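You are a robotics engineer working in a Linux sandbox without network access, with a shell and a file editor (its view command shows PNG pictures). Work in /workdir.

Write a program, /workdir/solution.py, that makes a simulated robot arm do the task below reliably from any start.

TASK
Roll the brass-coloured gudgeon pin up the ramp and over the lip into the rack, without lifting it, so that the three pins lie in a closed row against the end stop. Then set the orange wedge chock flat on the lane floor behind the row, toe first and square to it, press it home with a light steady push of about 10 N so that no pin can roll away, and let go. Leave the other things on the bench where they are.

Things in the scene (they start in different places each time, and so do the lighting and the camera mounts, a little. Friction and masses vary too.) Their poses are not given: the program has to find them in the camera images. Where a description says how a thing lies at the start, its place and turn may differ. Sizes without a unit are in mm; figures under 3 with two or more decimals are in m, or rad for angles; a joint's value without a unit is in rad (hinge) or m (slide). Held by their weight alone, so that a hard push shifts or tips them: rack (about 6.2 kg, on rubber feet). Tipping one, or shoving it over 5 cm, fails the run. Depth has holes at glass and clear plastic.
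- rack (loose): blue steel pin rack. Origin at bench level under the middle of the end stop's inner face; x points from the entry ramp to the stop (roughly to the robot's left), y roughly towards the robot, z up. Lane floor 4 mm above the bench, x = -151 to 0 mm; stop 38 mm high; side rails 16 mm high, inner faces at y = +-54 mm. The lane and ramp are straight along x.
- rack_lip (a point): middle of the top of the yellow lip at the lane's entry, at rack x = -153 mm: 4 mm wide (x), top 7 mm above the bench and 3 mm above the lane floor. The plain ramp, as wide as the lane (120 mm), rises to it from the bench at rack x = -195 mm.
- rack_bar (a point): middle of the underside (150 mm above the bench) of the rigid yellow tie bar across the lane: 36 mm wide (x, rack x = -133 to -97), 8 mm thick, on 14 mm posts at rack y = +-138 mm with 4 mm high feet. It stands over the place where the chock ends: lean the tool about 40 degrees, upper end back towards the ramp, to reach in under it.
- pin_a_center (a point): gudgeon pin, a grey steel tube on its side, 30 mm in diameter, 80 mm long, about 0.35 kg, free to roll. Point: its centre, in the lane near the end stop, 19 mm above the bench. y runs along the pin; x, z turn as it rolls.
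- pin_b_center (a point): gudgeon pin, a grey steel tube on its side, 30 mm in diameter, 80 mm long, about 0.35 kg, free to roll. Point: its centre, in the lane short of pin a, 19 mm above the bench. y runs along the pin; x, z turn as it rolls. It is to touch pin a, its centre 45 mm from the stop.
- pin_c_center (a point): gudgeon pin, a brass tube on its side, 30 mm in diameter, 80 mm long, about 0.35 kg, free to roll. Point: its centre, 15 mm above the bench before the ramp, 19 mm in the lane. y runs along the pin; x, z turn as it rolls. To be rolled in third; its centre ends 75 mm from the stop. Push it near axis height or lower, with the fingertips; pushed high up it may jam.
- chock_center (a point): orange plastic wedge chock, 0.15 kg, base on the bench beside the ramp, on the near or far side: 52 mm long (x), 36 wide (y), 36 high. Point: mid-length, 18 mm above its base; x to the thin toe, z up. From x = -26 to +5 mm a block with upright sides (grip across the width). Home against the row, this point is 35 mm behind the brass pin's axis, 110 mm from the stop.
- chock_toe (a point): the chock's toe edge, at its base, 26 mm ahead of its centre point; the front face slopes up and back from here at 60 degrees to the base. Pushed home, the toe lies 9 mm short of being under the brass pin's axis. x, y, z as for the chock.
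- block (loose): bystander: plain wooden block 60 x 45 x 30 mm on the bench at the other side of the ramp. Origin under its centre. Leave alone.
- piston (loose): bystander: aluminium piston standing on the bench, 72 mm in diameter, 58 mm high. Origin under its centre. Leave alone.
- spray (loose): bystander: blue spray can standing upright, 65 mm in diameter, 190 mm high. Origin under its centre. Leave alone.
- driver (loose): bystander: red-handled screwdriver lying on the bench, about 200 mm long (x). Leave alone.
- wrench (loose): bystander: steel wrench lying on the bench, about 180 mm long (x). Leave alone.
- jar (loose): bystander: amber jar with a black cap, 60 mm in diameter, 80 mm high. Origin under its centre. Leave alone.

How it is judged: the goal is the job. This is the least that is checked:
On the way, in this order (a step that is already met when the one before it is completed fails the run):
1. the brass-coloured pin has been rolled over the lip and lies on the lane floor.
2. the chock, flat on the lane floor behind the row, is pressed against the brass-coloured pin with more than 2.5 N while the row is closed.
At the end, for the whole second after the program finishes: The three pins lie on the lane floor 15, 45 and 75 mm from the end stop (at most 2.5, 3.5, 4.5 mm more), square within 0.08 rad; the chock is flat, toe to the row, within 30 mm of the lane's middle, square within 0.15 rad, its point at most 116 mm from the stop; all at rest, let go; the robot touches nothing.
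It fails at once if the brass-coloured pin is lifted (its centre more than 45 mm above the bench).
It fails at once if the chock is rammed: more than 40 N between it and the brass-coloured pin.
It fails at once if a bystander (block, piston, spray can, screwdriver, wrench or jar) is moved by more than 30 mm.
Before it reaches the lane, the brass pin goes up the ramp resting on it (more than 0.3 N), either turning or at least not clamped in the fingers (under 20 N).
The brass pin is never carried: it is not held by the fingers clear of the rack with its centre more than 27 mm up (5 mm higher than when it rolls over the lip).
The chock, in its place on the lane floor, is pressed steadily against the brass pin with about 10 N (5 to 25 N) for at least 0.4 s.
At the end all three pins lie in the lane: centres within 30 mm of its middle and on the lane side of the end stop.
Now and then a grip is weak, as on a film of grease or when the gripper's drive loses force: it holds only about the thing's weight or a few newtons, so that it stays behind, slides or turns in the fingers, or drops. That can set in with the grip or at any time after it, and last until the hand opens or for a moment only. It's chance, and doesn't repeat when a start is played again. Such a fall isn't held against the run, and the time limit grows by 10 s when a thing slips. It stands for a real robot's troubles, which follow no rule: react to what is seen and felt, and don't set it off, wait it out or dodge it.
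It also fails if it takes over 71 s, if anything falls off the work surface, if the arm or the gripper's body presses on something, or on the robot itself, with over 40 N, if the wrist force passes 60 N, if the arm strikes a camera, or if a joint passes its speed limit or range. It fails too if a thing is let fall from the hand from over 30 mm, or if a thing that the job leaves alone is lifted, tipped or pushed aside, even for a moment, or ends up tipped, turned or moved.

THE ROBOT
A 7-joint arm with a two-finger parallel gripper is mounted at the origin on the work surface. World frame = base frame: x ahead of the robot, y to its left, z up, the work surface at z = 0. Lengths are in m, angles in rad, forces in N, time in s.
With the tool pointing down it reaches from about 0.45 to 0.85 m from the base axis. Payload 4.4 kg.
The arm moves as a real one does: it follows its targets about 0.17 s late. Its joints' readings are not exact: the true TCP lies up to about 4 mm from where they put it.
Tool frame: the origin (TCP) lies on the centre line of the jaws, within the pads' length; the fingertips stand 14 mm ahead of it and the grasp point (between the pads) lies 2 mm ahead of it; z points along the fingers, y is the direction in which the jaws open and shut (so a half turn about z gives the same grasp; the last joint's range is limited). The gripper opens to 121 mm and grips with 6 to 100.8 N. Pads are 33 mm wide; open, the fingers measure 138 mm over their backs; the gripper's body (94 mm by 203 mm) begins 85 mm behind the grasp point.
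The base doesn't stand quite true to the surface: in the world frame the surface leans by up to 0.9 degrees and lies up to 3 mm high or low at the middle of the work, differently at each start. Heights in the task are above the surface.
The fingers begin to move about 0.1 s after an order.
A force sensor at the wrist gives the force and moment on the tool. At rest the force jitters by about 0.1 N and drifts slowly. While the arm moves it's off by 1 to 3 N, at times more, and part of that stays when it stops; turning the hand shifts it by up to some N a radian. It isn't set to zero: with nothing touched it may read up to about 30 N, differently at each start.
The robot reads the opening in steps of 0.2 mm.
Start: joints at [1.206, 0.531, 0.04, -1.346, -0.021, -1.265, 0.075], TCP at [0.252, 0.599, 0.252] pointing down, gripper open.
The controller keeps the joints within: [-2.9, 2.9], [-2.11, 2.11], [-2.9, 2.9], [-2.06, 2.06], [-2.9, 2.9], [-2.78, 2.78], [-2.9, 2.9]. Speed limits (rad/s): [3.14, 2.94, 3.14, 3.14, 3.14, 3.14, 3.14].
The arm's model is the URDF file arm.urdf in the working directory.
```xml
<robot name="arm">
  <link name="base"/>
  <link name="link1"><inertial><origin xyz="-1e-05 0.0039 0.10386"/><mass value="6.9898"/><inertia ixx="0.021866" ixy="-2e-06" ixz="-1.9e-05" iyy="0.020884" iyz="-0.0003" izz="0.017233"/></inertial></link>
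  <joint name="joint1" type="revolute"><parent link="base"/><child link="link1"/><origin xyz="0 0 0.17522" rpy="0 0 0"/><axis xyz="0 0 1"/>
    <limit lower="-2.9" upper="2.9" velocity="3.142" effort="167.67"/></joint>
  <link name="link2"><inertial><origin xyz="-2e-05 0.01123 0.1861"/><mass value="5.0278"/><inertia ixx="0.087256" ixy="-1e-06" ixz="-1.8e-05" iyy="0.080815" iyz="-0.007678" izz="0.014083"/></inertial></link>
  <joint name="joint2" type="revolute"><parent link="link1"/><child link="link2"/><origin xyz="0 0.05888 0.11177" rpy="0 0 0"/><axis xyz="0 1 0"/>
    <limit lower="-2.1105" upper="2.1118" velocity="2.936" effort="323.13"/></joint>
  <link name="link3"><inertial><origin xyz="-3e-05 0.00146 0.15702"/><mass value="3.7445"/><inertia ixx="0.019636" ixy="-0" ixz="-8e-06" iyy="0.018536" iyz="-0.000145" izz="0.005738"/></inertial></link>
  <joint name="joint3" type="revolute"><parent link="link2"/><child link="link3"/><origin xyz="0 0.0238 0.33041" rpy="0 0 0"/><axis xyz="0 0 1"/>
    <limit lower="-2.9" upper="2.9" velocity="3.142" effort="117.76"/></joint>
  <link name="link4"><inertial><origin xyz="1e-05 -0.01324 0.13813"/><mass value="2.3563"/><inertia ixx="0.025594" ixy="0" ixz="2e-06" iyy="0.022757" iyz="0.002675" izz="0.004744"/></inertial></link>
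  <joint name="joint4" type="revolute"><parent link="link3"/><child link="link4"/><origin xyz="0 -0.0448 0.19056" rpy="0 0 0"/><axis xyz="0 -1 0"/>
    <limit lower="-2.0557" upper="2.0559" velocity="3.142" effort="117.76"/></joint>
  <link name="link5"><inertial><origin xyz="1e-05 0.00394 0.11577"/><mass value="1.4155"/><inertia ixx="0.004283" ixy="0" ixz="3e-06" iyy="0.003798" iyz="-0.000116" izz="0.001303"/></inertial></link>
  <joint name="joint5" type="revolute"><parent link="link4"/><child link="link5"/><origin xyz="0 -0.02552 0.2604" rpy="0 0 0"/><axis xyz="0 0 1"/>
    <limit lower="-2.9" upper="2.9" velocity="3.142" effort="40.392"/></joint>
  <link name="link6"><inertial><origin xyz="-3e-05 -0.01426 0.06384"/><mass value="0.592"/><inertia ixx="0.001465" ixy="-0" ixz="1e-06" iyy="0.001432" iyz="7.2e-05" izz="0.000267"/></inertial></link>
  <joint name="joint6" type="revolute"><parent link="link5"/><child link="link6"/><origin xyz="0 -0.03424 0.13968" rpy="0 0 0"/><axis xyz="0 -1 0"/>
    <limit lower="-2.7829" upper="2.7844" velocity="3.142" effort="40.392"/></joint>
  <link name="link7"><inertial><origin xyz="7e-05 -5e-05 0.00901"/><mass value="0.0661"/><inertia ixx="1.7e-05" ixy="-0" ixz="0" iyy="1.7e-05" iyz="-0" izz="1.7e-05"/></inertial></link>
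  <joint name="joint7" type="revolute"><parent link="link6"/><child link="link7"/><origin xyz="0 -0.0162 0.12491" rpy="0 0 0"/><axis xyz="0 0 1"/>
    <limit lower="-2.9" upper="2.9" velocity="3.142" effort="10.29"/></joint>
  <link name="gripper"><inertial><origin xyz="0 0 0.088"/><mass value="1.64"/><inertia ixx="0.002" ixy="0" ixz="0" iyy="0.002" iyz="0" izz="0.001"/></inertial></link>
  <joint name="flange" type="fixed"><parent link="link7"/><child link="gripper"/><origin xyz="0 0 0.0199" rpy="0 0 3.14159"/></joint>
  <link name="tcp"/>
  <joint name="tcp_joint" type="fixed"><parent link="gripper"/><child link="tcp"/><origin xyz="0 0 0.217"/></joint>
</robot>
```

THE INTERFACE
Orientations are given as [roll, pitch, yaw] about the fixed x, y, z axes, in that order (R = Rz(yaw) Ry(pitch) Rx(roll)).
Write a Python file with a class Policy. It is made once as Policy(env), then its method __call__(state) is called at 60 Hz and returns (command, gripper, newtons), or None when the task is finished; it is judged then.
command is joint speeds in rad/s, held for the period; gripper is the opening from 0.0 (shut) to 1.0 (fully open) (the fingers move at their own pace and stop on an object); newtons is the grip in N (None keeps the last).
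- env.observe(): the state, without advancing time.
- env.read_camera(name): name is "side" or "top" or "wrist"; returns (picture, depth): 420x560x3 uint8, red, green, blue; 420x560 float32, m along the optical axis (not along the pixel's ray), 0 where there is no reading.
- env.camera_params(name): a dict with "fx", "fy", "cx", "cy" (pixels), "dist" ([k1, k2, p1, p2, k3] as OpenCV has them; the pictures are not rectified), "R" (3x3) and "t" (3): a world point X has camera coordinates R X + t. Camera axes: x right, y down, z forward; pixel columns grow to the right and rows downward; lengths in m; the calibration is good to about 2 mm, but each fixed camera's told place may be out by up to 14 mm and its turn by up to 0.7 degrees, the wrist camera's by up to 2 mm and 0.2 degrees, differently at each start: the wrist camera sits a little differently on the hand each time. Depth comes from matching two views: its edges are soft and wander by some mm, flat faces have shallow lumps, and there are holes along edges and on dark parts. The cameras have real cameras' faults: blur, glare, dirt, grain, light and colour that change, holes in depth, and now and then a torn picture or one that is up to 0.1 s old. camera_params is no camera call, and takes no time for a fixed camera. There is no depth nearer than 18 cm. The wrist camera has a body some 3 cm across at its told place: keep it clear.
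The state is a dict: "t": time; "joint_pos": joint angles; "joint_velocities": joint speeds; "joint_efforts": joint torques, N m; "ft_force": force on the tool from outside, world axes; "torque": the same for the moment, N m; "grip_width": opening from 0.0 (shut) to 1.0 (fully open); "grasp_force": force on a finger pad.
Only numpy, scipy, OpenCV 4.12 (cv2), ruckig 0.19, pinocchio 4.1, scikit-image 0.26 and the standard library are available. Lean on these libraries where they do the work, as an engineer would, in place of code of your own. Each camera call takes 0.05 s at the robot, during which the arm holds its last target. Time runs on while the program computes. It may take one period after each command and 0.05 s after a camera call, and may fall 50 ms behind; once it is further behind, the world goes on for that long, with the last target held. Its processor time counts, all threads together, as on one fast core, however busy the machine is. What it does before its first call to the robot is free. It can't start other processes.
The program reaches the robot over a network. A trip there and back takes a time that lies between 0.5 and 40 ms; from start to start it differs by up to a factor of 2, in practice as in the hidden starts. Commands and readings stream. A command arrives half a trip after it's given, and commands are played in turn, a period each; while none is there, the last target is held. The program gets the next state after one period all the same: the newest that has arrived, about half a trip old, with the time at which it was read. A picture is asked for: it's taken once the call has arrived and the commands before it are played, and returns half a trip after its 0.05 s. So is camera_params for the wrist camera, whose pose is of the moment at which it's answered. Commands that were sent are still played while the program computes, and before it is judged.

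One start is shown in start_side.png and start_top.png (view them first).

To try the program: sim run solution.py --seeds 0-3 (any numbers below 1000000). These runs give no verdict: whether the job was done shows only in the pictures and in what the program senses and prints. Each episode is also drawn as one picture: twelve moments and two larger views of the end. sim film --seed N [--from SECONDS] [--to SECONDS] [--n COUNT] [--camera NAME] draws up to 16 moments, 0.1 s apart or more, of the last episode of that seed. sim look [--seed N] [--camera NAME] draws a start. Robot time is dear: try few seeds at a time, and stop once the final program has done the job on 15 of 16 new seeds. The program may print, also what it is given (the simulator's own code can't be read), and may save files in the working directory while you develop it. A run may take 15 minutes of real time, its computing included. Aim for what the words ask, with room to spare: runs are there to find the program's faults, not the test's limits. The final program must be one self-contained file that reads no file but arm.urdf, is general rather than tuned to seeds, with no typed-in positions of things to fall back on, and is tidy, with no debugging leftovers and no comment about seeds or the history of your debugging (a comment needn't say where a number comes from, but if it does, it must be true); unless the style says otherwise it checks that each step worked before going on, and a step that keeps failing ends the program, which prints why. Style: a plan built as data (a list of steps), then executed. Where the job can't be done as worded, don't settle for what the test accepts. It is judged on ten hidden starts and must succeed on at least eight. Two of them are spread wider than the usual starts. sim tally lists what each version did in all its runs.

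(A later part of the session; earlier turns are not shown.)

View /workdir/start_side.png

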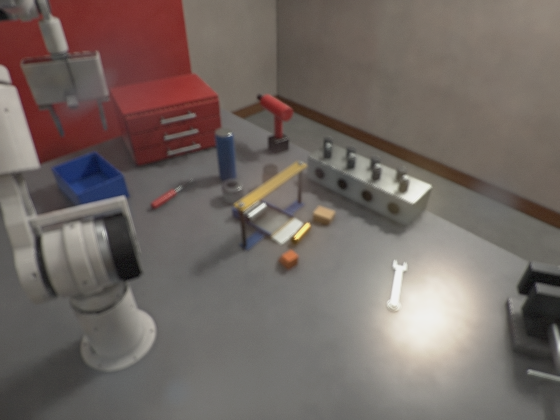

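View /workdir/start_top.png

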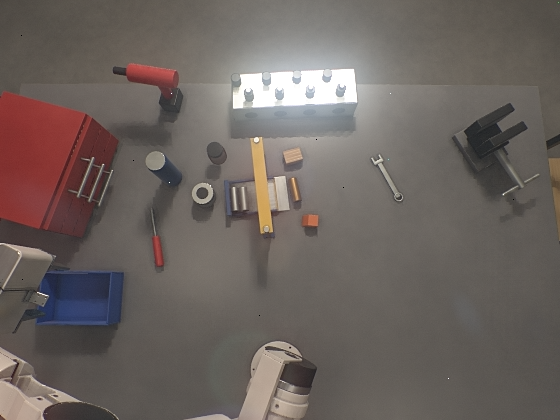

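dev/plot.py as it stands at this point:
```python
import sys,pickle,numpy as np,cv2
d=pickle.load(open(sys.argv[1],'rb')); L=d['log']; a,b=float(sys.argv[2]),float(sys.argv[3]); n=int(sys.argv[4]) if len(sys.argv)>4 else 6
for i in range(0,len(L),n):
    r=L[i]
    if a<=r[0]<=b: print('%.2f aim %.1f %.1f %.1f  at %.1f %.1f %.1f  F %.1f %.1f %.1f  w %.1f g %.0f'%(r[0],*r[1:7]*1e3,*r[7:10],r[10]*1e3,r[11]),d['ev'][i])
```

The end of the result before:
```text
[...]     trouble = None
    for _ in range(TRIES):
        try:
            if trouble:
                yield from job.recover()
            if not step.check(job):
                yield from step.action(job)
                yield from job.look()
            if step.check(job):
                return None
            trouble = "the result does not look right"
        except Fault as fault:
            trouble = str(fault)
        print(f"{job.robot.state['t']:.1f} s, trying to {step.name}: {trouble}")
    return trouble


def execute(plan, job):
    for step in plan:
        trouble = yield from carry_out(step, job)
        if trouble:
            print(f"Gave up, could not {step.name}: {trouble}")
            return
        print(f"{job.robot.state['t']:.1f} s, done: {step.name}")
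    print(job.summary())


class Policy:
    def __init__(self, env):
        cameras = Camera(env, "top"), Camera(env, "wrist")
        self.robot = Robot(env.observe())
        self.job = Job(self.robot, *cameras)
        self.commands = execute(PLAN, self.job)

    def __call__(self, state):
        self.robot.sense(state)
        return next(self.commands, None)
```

```bash
cd /workdir; python dev/plot.py data/r_500_10.pkl 38 55 6 | grep -v -e 'look' | cut -c1-130; sim film --seed 14 --from 46.5 --to 50 --n 12 --camera wrist
```

```text
38.59 aim -380.2 0.1 158.7  at -380.4 -0.1 160.3  F -0.5 -0.2 4.0  w 121.1 g 0 line_up_brass/take/move/follow
38.69 aim -381.5 0.6 150.0  at -380.5 -0.1 160.2  F -0.6 -0.1 4.5  w 114.4 g 0 line_up_brass/take/move/follow
38.79 aim -384.1 1.6 131.6  at -380.8 0.1 157.2  F 0.0 -0.6 5.1  w 100.3 g 0 line_up_brass/take/move/follow
38.89 aim -387.7 2.9 107.2  at -382.7 0.8 146.9  F 0.1 -0.9 6.4  w 96.5 g 0 line_up_brass/take/move/follow
38.99 aim -391.0 4.2 84.4  at -385.6 1.7 127.3  F -0.5 0.0 4.6  w 96.0 g 0 line_up_brass/take/move/follow
39.09 aim -393.1 5.0 70.0  at -388.7 3.5 103.0  F -2.0 -0.6 3.4  w 96.0 g 0 line_up_brass/take/move/follow
39.19 aim -393.9 5.3 65.1  at -391.2 5.5 81.3  F -1.0 -0.1 2.6  w 96.0 g 0 line_up_brass/take/move/follow
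39.29 aim -393.9 5.3 64.8  at -392.7 6.4 68.5  F -0.8 0.3 2.0  w 96.0 g 0 line_up_brass/take/set_fingers/wait
39.39 aim -393.9 5.3 64.8  at -393.7 6.0 65.3  F -0.9 0.1 2.9  w 96.0 g 0 line_up_brass/take/set_fingers/wait
39.49 aim -393.9 5.3 64.0  at -394.3 5.1 65.9  F -0.5 -0.3 4.0  w 96.0 g 0 line_up_brass/take/move/follow
39.59 aim -393.9 5.3 57.6  at -394.5 4.8 66.0  F -0.4 -0.2 4.2  w 96.0 g 0 line_up_brass/take/move/follow
39.69 aim -393.9 5.3 47.6  at -395.4 4.0 64.9  F -0.7 -0.5 5.2  w 96.0 g 0 line_up_brass/take/move/follow
39.79 aim -393.9 5.3 37.6  at -395.4 3.8 58.0  F -0.7 -0.5 5.0  w 96.0 g 0 line_up_brass/take/move/follow
39.89 aim -393.9 5.3 28.4  at -394.6 4.3 47.3  F -0.7 0.0 4.2  w 96.0 g 0 line_up_brass/take/move/follow
39.99 aim -393.9 5.3 24.9  at -394.2 4.8 36.6  F -0.1 0.2 4.1  w 96.0 g 0 line_up_brass/take/move/follow
40.09 aim -393.9 5.3 24.8  at -393.9 5.2 28.6  F -0.3 0.2 3.2  w 96.0 g 0 line_up_brass/take/settle/wait
40.19 aim -393.9 5.3 24.8  at -393.9 5.3 25.8  F -0.2 -0.1 5.8  w 96.0 g 2 line_up_brass/take/settle/wait
40.29 aim -393.9 5.3 24.8  at -394.1 5.2 25.8  F 0.7 0.3 9.0  w 96.0 g 2 line_up_brass/take/settle/wait
40.39 aim -393.9 5.3 24.8  at -394.3 5.2 25.7  F 0.8 0.4 9.6  w 96.0 g 3 line_up_brass/take/set_fingers/wait
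40.49 aim -393.9 5.3 24.8  at -394.4 5.2 25.7  F 0.5 0.8 9.8  w 94.9 g 3 line_up_brass/take/set_fingers/wait
40.59 aim -393.9 5.3 24.8  at -394.7 5.5 25.7  F -0.2 1.2 9.7  w 82.1 g 3 line_up_brass/take/set_fingers/wait
40.69 aim -393.9 5.3 24.8  at -394.8 5.5 25.7  F 0.2 0.6 9.6  w 80.0 g 15 line_up_brass/take/set_fingers/wait
40.79 aim -393.1 5.3 24.8  at -394.8 5.5 25.7  F 0.3 0.5 9.5  w 80.0 g 15 line_up_brass/carry/move/follow
40.89 aim -388.1 5.1 24.8  at -394.7 5.5 25.7  F -0.2 0.2 10.4  w 80.0 g 15 line_up_brass/carry/move/follow
40.99 aim -382.1 4.9 24.8  at -394.1 5.5 25.7  F -3.5 -0.2 12.2  w 80.0 g 15 line_up_brass/carry/move/follow
41.09 aim -376.1 4.7 24.8  at -389.7 5.6 25.7  F -2.5 0.1 10.1  w 80.0 g 15 line_up_brass/carry/move/follow
41.19 aim -370.1 4.5 24.8  at -383.8 5.4 25.8  F -2.1 -0.2 8.8  w 80.0 g 15 line_up_brass/carry/move/follow
41.29 aim -364.1 4.3 24.8  at -377.7 5.1 25.8  F -2.1 -0.4 8.3  w 80.0 g 15 line_up_brass/carry/move/follow
41.39 aim -358.1 4.1 24.8  at -371.5 4.8 25.8  F -2.1 -0.1 8.6  w 80.0 g 15 line_up_brass/carry/move/follow
41.49 aim -352.1 3.9 24.8  at -365.4 4.5 25.8  F -1.8 -0.2 8.8  w 80.0 g 15 line_up_brass/carry/move/follow
41.59 aim -346.1 3.6 24.8  at -359.4 4.2 25.8  F -2.2 0.2 9.5  w 80.0 g 15 line_up_brass/carry/move/follow
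41.69 aim -340.1 3.4 24.8  at -353.4 4.0 25.8  F -2.6 -0.2 9.1  w 80.0 g 15 line_up_brass/carry/move/follow
41.79 aim -334.1 3.2 24.8  at -347.4 3.7 25.8  F -2.3 0.1 9.9  w 80.0 g 15 line_up_brass/carry/move/follow
41.89 aim -328.1 3.0 24.8  at -341.5 3.5 25.8  F -2.5 0.1 9.3  w 80.0 g 15 line_up_brass/carry/move/follow
41.99 aim -322.1 2.8 24.8  at -335.5 3.3 25.8  F -2.2 -0.3 9.5  w 80.0 g 15 line_up_brass/carry/move/follow
42.09 aim -316.1 2.6 24.8  at -329.5 3.0 25.9  F -2.3 0.2 9.9  w 80.0 g 15 line_up_brass/carry/move/follow
42.19 aim -310.1 2.4 24.8  at -323.5 2.8 25.9  F -2.2 -0.1 9.8  w 80.0 g 15 line_up_brass/carry/move/follow
42.29 aim -304.1 2.2 24.8  at -317.5 2.6 25.9  F -2.6 -0.1 10.1  w 80.0 g 15 line_up_brass/carry/move/follow
42.39 aim -298.1 2.0 24.8  at -311.5 2.3 25.9  F -2.6 -0.2 10.2  w 80.0 g 15 line_up_brass/carry/move/follow
42.49 aim -292.1 1.8 24.8  at -305.6 2.1 25.9  F -2.4 -0.2 10.3  w 80.0 g 15 line_up_brass/carry/move/follow
42.59 aim -286.2 1.6 24.8  at -299.6 1.9 25.9  F -2.7 -0.2 10.5  w 80.0 g 15 line_up_brass/carry/move/follow
42.69 aim -280.2 1.4 24.8  at -293.6 1.6 25.9  F -2.9 -0.0 10.6  w 80.0 g 15 line_up_brass/carry/move/follow
42.79 aim -274.2 1.2 24.8  at -287.7 1.4 25.9  F -3.1 0.0 10.0  w 80.0 g 15 line_up_brass/carry/move/follow
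42.89 aim -268.2 1.0 24.8  at -281.7 1.2 26.0  F -3.5 -0.4 10.7  w 80.0 g 15 line_up_brass/carry/move/follow
42.99 aim -262.2 0.8 24.8  at -275.7 0.9 26.0  F -2.9 -0.1 11.2  w 80.0 g 15 line_up_brass/carry/move/follow
43.09 aim -256.2 0.6 24.8  at -269.7 0.7 26.0  F -2.7 -0.1 11.0  w 80.0 g 15 line_up_brass/carry/move/follow
43.19 aim -250.2 0.4 24.8  at -263.7 0.5 26.0  F -2.7 -0.0 11.1  w 80.0 g 15 line_up_brass/carry/move/follow
43.29 aim -244.2 0.1 24.8  at -257.7 0.2 26.0  F -3.0 -0.1 11.3  w 80.0 g 15 line_up_brass/carry/move/follow
43.39 aim -240.2 0.0 24.8  at -251.7 -0.0 26.0  F -2.7 -0.2 11.4  w 80.0 g 15 line_up_brass/carry/move/follow
43.49 aim -240.0 -0.0 24.8  at -246.1 -0.3 26.0  F -2.1 -0.3 10.4  w 80.0 g 15 line_up_brass/settle/wait
43.59 aim -240.0 -0.0 24.8  at -242.9 -0.5 26.1  F -1.8 -0.3 10.1  w 80.0 g 15 line_up_brass/settle/wait
43.69 aim -240.0 -0.0 24.8  at -242.3 -0.5 26.0  F -2.5 -0.4 11.1  w 80.0 g 15 line_up_brass/settle/wait
43.79 aim -240.0 -0.0 24.8  at -242.3 -0.5 26.0  F -2.6 -0.5 11.8  w 80.0 g 15 line_up_brass/let_go/set_fingers/wait
43.89 aim -240.0 -0.0 24.8  at -242.3 -0.6 26.0  F -2.4 -0.3 11.5  w 80.1 g 3 line_up_brass/let_go/set_fingers/wait
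43.99 aim -240.0 -0.0 24.8  at -241.8 -1.0 26.0  F -0.9 -1.7 11.4  w 90.3 g 4 line_up_brass/let_go/set_fingers/wait
44.09 aim -240.0 0.0 25.0  at -241.7 -1.0 26.0  F -0.9 -1.7 11.7  w 93.6 g 4 line_up_brass/withdraw/move/follow
44.19 aim -240.0 0.0 29.3  at -241.7 -1.0 26.0  F -1.1 -1.8 11.6  w 93.9 g 4 line_up_brass/withdraw/move/follow
44.29 aim -240.0 0.0 42.0  at -241.6 -1.0 26.7  F -1.2 -0.2 5.3  w 94.0 g 0 line_up_brass/withdraw/move/follow
44.39 aim -240.0 0.0 57.4  at -239.8 0.5 32.1  F -0.2 -0.1 2.2  w 94.0 g 0 line_up_brass/withdraw/move/follow
44.49 aim -240.0 0.0 67.6  at -239.8 0.6 44.9  F 0.2 0.2 3.4  w 94.0 g 0 line_up_brass/withdraw/move/follow
44.59 aim -240.0 0.0 69.8  at -240.9 -0.4 59.7  F -0.0 0.0 4.3  w 94.0 g 0 line_up_brass/withdraw/move/follow
45.98 aim -332.8 0.2 124.3  at -333.0 -0.2 125.5  F -0.3 -0.2 4.2  w 45.1 g 0 roll_brass_in/move/follow
46.08 aim -329.6 0.2 119.6  at -333.0 -0.2 125.5  F -0.3 -0.2 3.9  w 45.1 g 0 roll_brass_in/move/follow
46.17 aim -321.1 0.3 107.0  at -332.6 -0.4 123.2  F -1.4 -0.5 5.2  w 45.1 g 0 roll_brass_in/move/follow
46.27 aim -309.3 0.3 89.4  at -328.9 0.1 114.8  F -1.7 -0.1 5.2  w 45.1 g 0 roll_brass_in/move/follow
46.38 aim -298.5 0.3 73.5  at -320.2 -0.0 101.7  F -2.0 -0.2 4.2  w 45.1 g 0 roll_brass_in/move/follow
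46.48 aim -292.5 0.2 64.7  at -308.6 -0.7 87.2  F -1.0 -0.0 3.9  w 45.1 g 0 roll_brass_in/move/follow
46.58 aim -291.3 0.2 62.8  at -298.0 -1.3 75.4  F 0.9 -0.3 3.1  w 45.1 g 0 roll_brass_in/move/follow
46.67 aim -291.3 0.2 62.8  at -292.1 -1.6 68.8  F 0.5 -0.3 3.4  w 45.1 g 0 roll_brass_in/set_fingers/wait
46.77 aim -291.3 0.2 62.8  at -291.0 -1.5 65.8  F -0.3 -0.1 3.8  w 45.1 g 0 roll_brass_in/move/follow
46.88 aim -291.0 0.2 60.7  at -291.9 -0.8 64.4  F -0.8 -0.2 3.7  w 45.1 g 0 roll_brass_in/move/follow
46.98 aim -289.8 0.2 50.8  at -292.3 -0.4 63.6  F -0.6 -0.2 4.4  w 45.1 g 0 roll_brass_in/move/follow
47.08 aim -288.0 0.2 36.5  at -292.5 -0.2 59.2  F -0.5 0.0 4.5  w 45.1 g 0 roll_brass_in/move/follow
47.17 aim -286.6 0.2 25.6  at -291.3 0.3 48.4  F -1.0 0.4 4.4  w 45.1 g 0 roll_brass_in/move/follow
47.27 aim -286.3 0.2 22.8  at -288.9 0.9 35.0  F -0.6 0.0 3.5  w 45.1 g 0 roll_brass_in/move/follow
47.38 aim -286.3 0.2 22.8  at -287.2 1.3 26.1  F -0.3 0.7 10.4  w 45.1 g 10 roll_brass_in/touch/settle/wait
47.48 aim -286.3 0.2 22.8  at -287.1 1.0 25.5  F 1.1 3.7 28.0  w 44.9 g 12 roll_brass_in/touch/settle/wait
47.58 aim -286.3 0.2 22.8  at -287.2 0.9 25.4  F 2.0 4.6 29.5  w 44.9 g 13 roll_brass_in/touch/settle/wait
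47.67 aim -286.3 0.2 22.5  at -287.4 0.8 25.4  F -0.1 -0.5 -0.1  w 44.9 g 13 roll_brass_in/touch/move/follow
47.77 aim -286.3 0.2 21.8  at -287.5 0.7 25.4  F 0.1 -0.6 -0.3  w 44.9 g 13 roll_brass_in/touch/move/follow
47.88 aim -286.3 0.2 21.1  at -287.5 0.7 25.4  F 0.5 -0.3 1.2  w 44.9 g 13 roll_brass_in/touch/move/follow
47.98 aim -286.3 0.2 20.7  at -287.5 0.7 25.3  F 1.2 0.1 2.9  w 44.9 g 14 roll_brass_in/touch/move/follow
48.08 aim -286.3 0.2 21.8  at -287.5 0.7 25.2  F 1.5 0.3 4.9  w 44.9 g 15 roll_brass_in/touch/move/follow
48.17 aim -286.3 0.2 22.0  at -287.5 0.7 25.2  F 1.5 0.5 5.0  w 44.9 g 15 roll_brass_in/move/follow
48.27 aim -286.3 0.2 23.7  at -287.5 0.7 25.2  F 1.6 0.5 4.9  w 44.9 g 15 roll_brass_in/move/follow
48.38 aim -286.2 0.2 23.9  at -287.6 0.6 25.4  F 0.4 -0.6 0.1  w 44.9 g 12 roll_brass_in/follow
48.48 aim -283.8 0.2 23.9  at -287.7 0.5 25.6  F -0.8 -1.5 -5.2  w 44.9 g 10 roll_brass_in/follow
48.58 aim -279.8 0.2 23.9  at -287.4 0.5 25.6  F -3.0 -2.5 -6.1  w 44.9 g 10 roll_brass_in/follow
48.67 aim -275.8 0.2 23.9  at -286.1 -0.0 25.6  F -6.1 -3.5 -7.7  w 45.1 g 9 roll_brass_in/follow
48.77 aim -271.8 0.2 23.9  at -282.6 -0.7 25.7  F -6.0 -4.7 -8.9  w 45.1 g 8 roll_brass_in/follow
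48.88 aim -267.8 0.2 23.9  at -278.4 -1.1 25.7  F -5.5 -5.0 -8.9  w 45.1 g 8 roll_brass_in/follow
48.98 aim -277.1 -1.1 25.7  at -274.4 -1.2 25.7  F -5.8 -5.1 -9.1  w 45.1 g 8 roll_brass_in/follow/stop/wait
49.08 aim -277.1 -1.1 25.7  at -274.1 -1.5 26.2  F -1.9 -2.9 -16.6  w 45.1 g 4 roll_brass_in/follow/stop/wait
49.17 aim -277.1 -1.1 25.7  at -275.4 -2.0 26.3  F -1.1 -4.1 -17.4  w 45.1 g 4 roll_brass_in/follow/stop/wait
49.27 aim -277.1 -1.1 27.0  at -276.0 -2.2 26.3  F -1.1 -4.0 -17.7  w 45.1 g 4 recover/withdraw/move/follow
49.38 aim -277.1 -1.1 35.7  at -276.1 -2.2 26.4  F -1.2 -4.3 -19.1  w 45.1 g 3 recover/withdraw/move/follow
49.48 aim -277.1 -1.1 50.8  at -275.8 -1.6 28.4  F -2.6 -5.1 -27.1  w 45.1 g 0 recover/withdraw/move/follow
49.58 aim -277.1 -1.1 64.5  at -275.7 -1.0 37.9  F -2.4 -5.2 -27.4  w 45.1 g 0 recover/withdraw/move/follow
49.67 aim -277.1 -1.1 70.3  at -276.7 -1.8 53.2  F -2.4 -4.6 -25.3  w 45.1 g 0 recover/withdraw/move/follow
50.77 aim -333.1 0.0 124.9  at -333.9 0.9 125.0  F -2.2 -4.8 -25.6  w 45.1 g 0 roll_brass_in/move/follow
51.07 aim -331.9 0.0 123.2  at -333.5 -0.0 125.8  F -2.2 -4.6 -26.0  w 45.1 g 0 roll_brass_in/move/follow
51.17 aim -325.8 0.0 114.8  at -333.1 -0.4 125.4  F -2.6 -4.5 -25.2  w 45.1 g 0 roll_brass_in/move/follow
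51.27 aim -314.4 0.0 99.3  at -330.8 -0.9 120.2  F -3.7 -4.8 -24.5  w 45.1 g 0 roll_brass_in/move/follow
51.37 aim -301.6 -0.0 81.7  at -324.0 -0.8 109.3  F -3.9 -4.8 -25.4  w 45.1 g 0 roll_brass_in/move/follow
51.47 aim -292.1 -0.1 68.6  at -312.7 -1.5 95.2  F -3.0 -4.4 -25.7  w 45.1 g 0 roll_brass_in/move/follow
51.57 aim -288.2 -0.1 63.3  at -300.1 -2.3 81.5  F -1.8 -4.7 -27.0  w 45.1 g 0 roll_brass_in/move/follow
51.67 aim -287.9 -0.1 62.8  at -290.8 -2.7 71.9  F -1.1 -4.6 -26.7  w 45.1 g 0 roll_brass_in/set_fingers/wait
51.77 aim -287.9 -0.1 62.8  at -286.9 -2.9 67.2  F -1.1 -4.5 -26.0  w 45.1 g 0 roll_brass_in/set_fingers/wait
51.87 aim -287.8 -0.1 62.4  at -287.3 -2.3 65.0  F -2.3 -5.2 -25.8  w 45.1 g 0 roll_brass_in/move/follow
51.97 aim -287.1 -0.1 56.8  at -288.2 -1.5 64.1  F -2.4 -4.6 -25.9  w 45.1 g 0 roll_brass_in/move/follow
52.07 aim -285.5 -0.1 43.7  at -288.5 -1.3 62.2  F -2.4 -4.7 -24.9  w 45.1 g 0 roll_brass_in/move/follow
52.17 aim -283.8 -0.1 30.1  at -288.3 -0.8 54.6  F -2.4 -4.6 -24.5  w 45.1 g 0 roll_brass_in/move/follow
52.27 aim -282.9 -0.1 23.4  at -287.0 0.4 41.6  F -3.2 -5.0 -25.6  w 45.1 g 0 roll_brass_in/move/follow
52.37 aim -282.9 -0.1 22.8  at -284.9 1.5 29.6  F -2.1 -4.6 -26.5  w 45.1 g 0 roll_brass_in/touch/settle/wait
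52.47 aim -282.9 -0.1 22.8  at -284.4 1.4 25.9  F -3.1 -0.1 6.3  w 44.9 g 15 roll_brass_in/touch/settle/wait
52.57 aim -282.9 -0.1 22.8  at -284.6 1.1 26.0  F -0.3 0.1 2.1  w 44.9 g 14 roll_brass_in/touch/settle/wait
52.67 aim -282.9 -0.1 22.8  at -284.7 0.9 25.9  F 0.0 0.0 0.0  w 44.9 g 15 roll_brass_in/touch/move/follow
52.77 aim -282.9 -0.1 22.2  at -284.7 0.8 25.9  F -0.1 0.0 -0.2  w 44.9 g 15 roll_brass_in/touch/move/follow
52.87 aim -282.9 -0.1 21.5  at -284.8 0.8 25.9  F -0.0 0.2 1.0  w 44.9 g 15 roll_brass_in/touch/move/follow
52.97 aim -282.9 -0.1 20.9  at -284.8 0.7 25.8  F 0.2 0.2 2.6  w 44.9 g 16 roll_brass_in/touch/move/follow
53.07 aim -282.9 -0.1 21.9  at -284.9 0.6 25.8  F 0.5 0.5 4.4  w 44.9 g 17 roll_brass_in/touch/move/follow
53.17 aim -282.9 -0.1 22.1  at -284.9 0.6 25.8  F 0.7 0.4 4.5  w 44.9 g 17 roll_brass_in/move/follow
53.27 aim -282.9 -0.1 23.7  at -284.9 0.6 25.8  F 0.7 0.4 4.6  w 44.9 g 17 roll_brass_in/move/follow
53.37 aim -282.8 -0.1 24.1  at -285.0 0.5 25.9  F 0.4 -0.0 -1.0  w 44.9 g 13 roll_brass_in/follow
53.47 aim -281.0 -0.1 24.1  at -285.0 0.5 26.0  F -0.7 -0.6 -6.8  w 44.9 g 11 roll_brass_in/follow
53.57 aim -277.0 -0.1 24.1  at -284.9 0.5 26.1  F -3.6 -1.5 -8.1  w 44.9 g 11 roll_brass_in/follow
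53.67 aim -273.0 -0.1 24.1  at -283.8 0.0 26.0  F -6.4 -3.0 -9.6  w 44.9 g 10 roll_brass_in/follow
53.77 aim -275.0 -0.5 25.1  at -280.3 -0.8 26.1  F -6.1 -4.8 -11.2  w 45.1 g 9 roll_brass_in/follow/stop
53.87 aim -280.3 -0.8 26.1  at -276.5 -1.4 26.2  F -3.8 -5.0 -15.7  w 45.1 g 5 roll_brass_in/follow/stop/wait
53.97 aim -280.3 -0.8 26.1  at -277.4 -1.6 26.5  F -0.9 -4.4 -22.0  w 45.1 g 3 roll_brass_in/follow/stop/wait
54.07 aim -280.3 -0.8 26.1  at -278.8 -1.9 26.4  F -1.6 -4.6 -21.7  w 45.1 g 4 recover/withdraw/move/follow
54.17 aim -280.3 -0.8 29.2  at -279.2 -2.0 26.4  F -1.3 -4.4 -22.4  w 45.1 g 3 recover/withdraw/move/follow
54.27 aim -280.3 -0.8 40.7  at -279.2 -1.9 26.7  F -2.1 -5.5 -25.7  w 45.1 g 1 recover/withdraw/move/follow
54.37 aim -280.3 -0.8 56.3  at -278.9 -0.8 30.9  F -2.3 -5.0 -30.8  w 45.1 g 0 recover/withdraw/move/follow
54.47 aim -280.3 -0.8 67.8  at -279.4 -0.7 43.2  F -2.5 -4.5 -30.1  w 45.1 g 0 recover/withdraw/move/follow
54.57 aim -280.3 -0.8 71.0  at -280.7 -1.5 58.5  F -2.6 -4.9 -28.7  w 45.1 g 0 recover/withdraw/move/follow
picture: /workdir/pics/part_3_14.png
```

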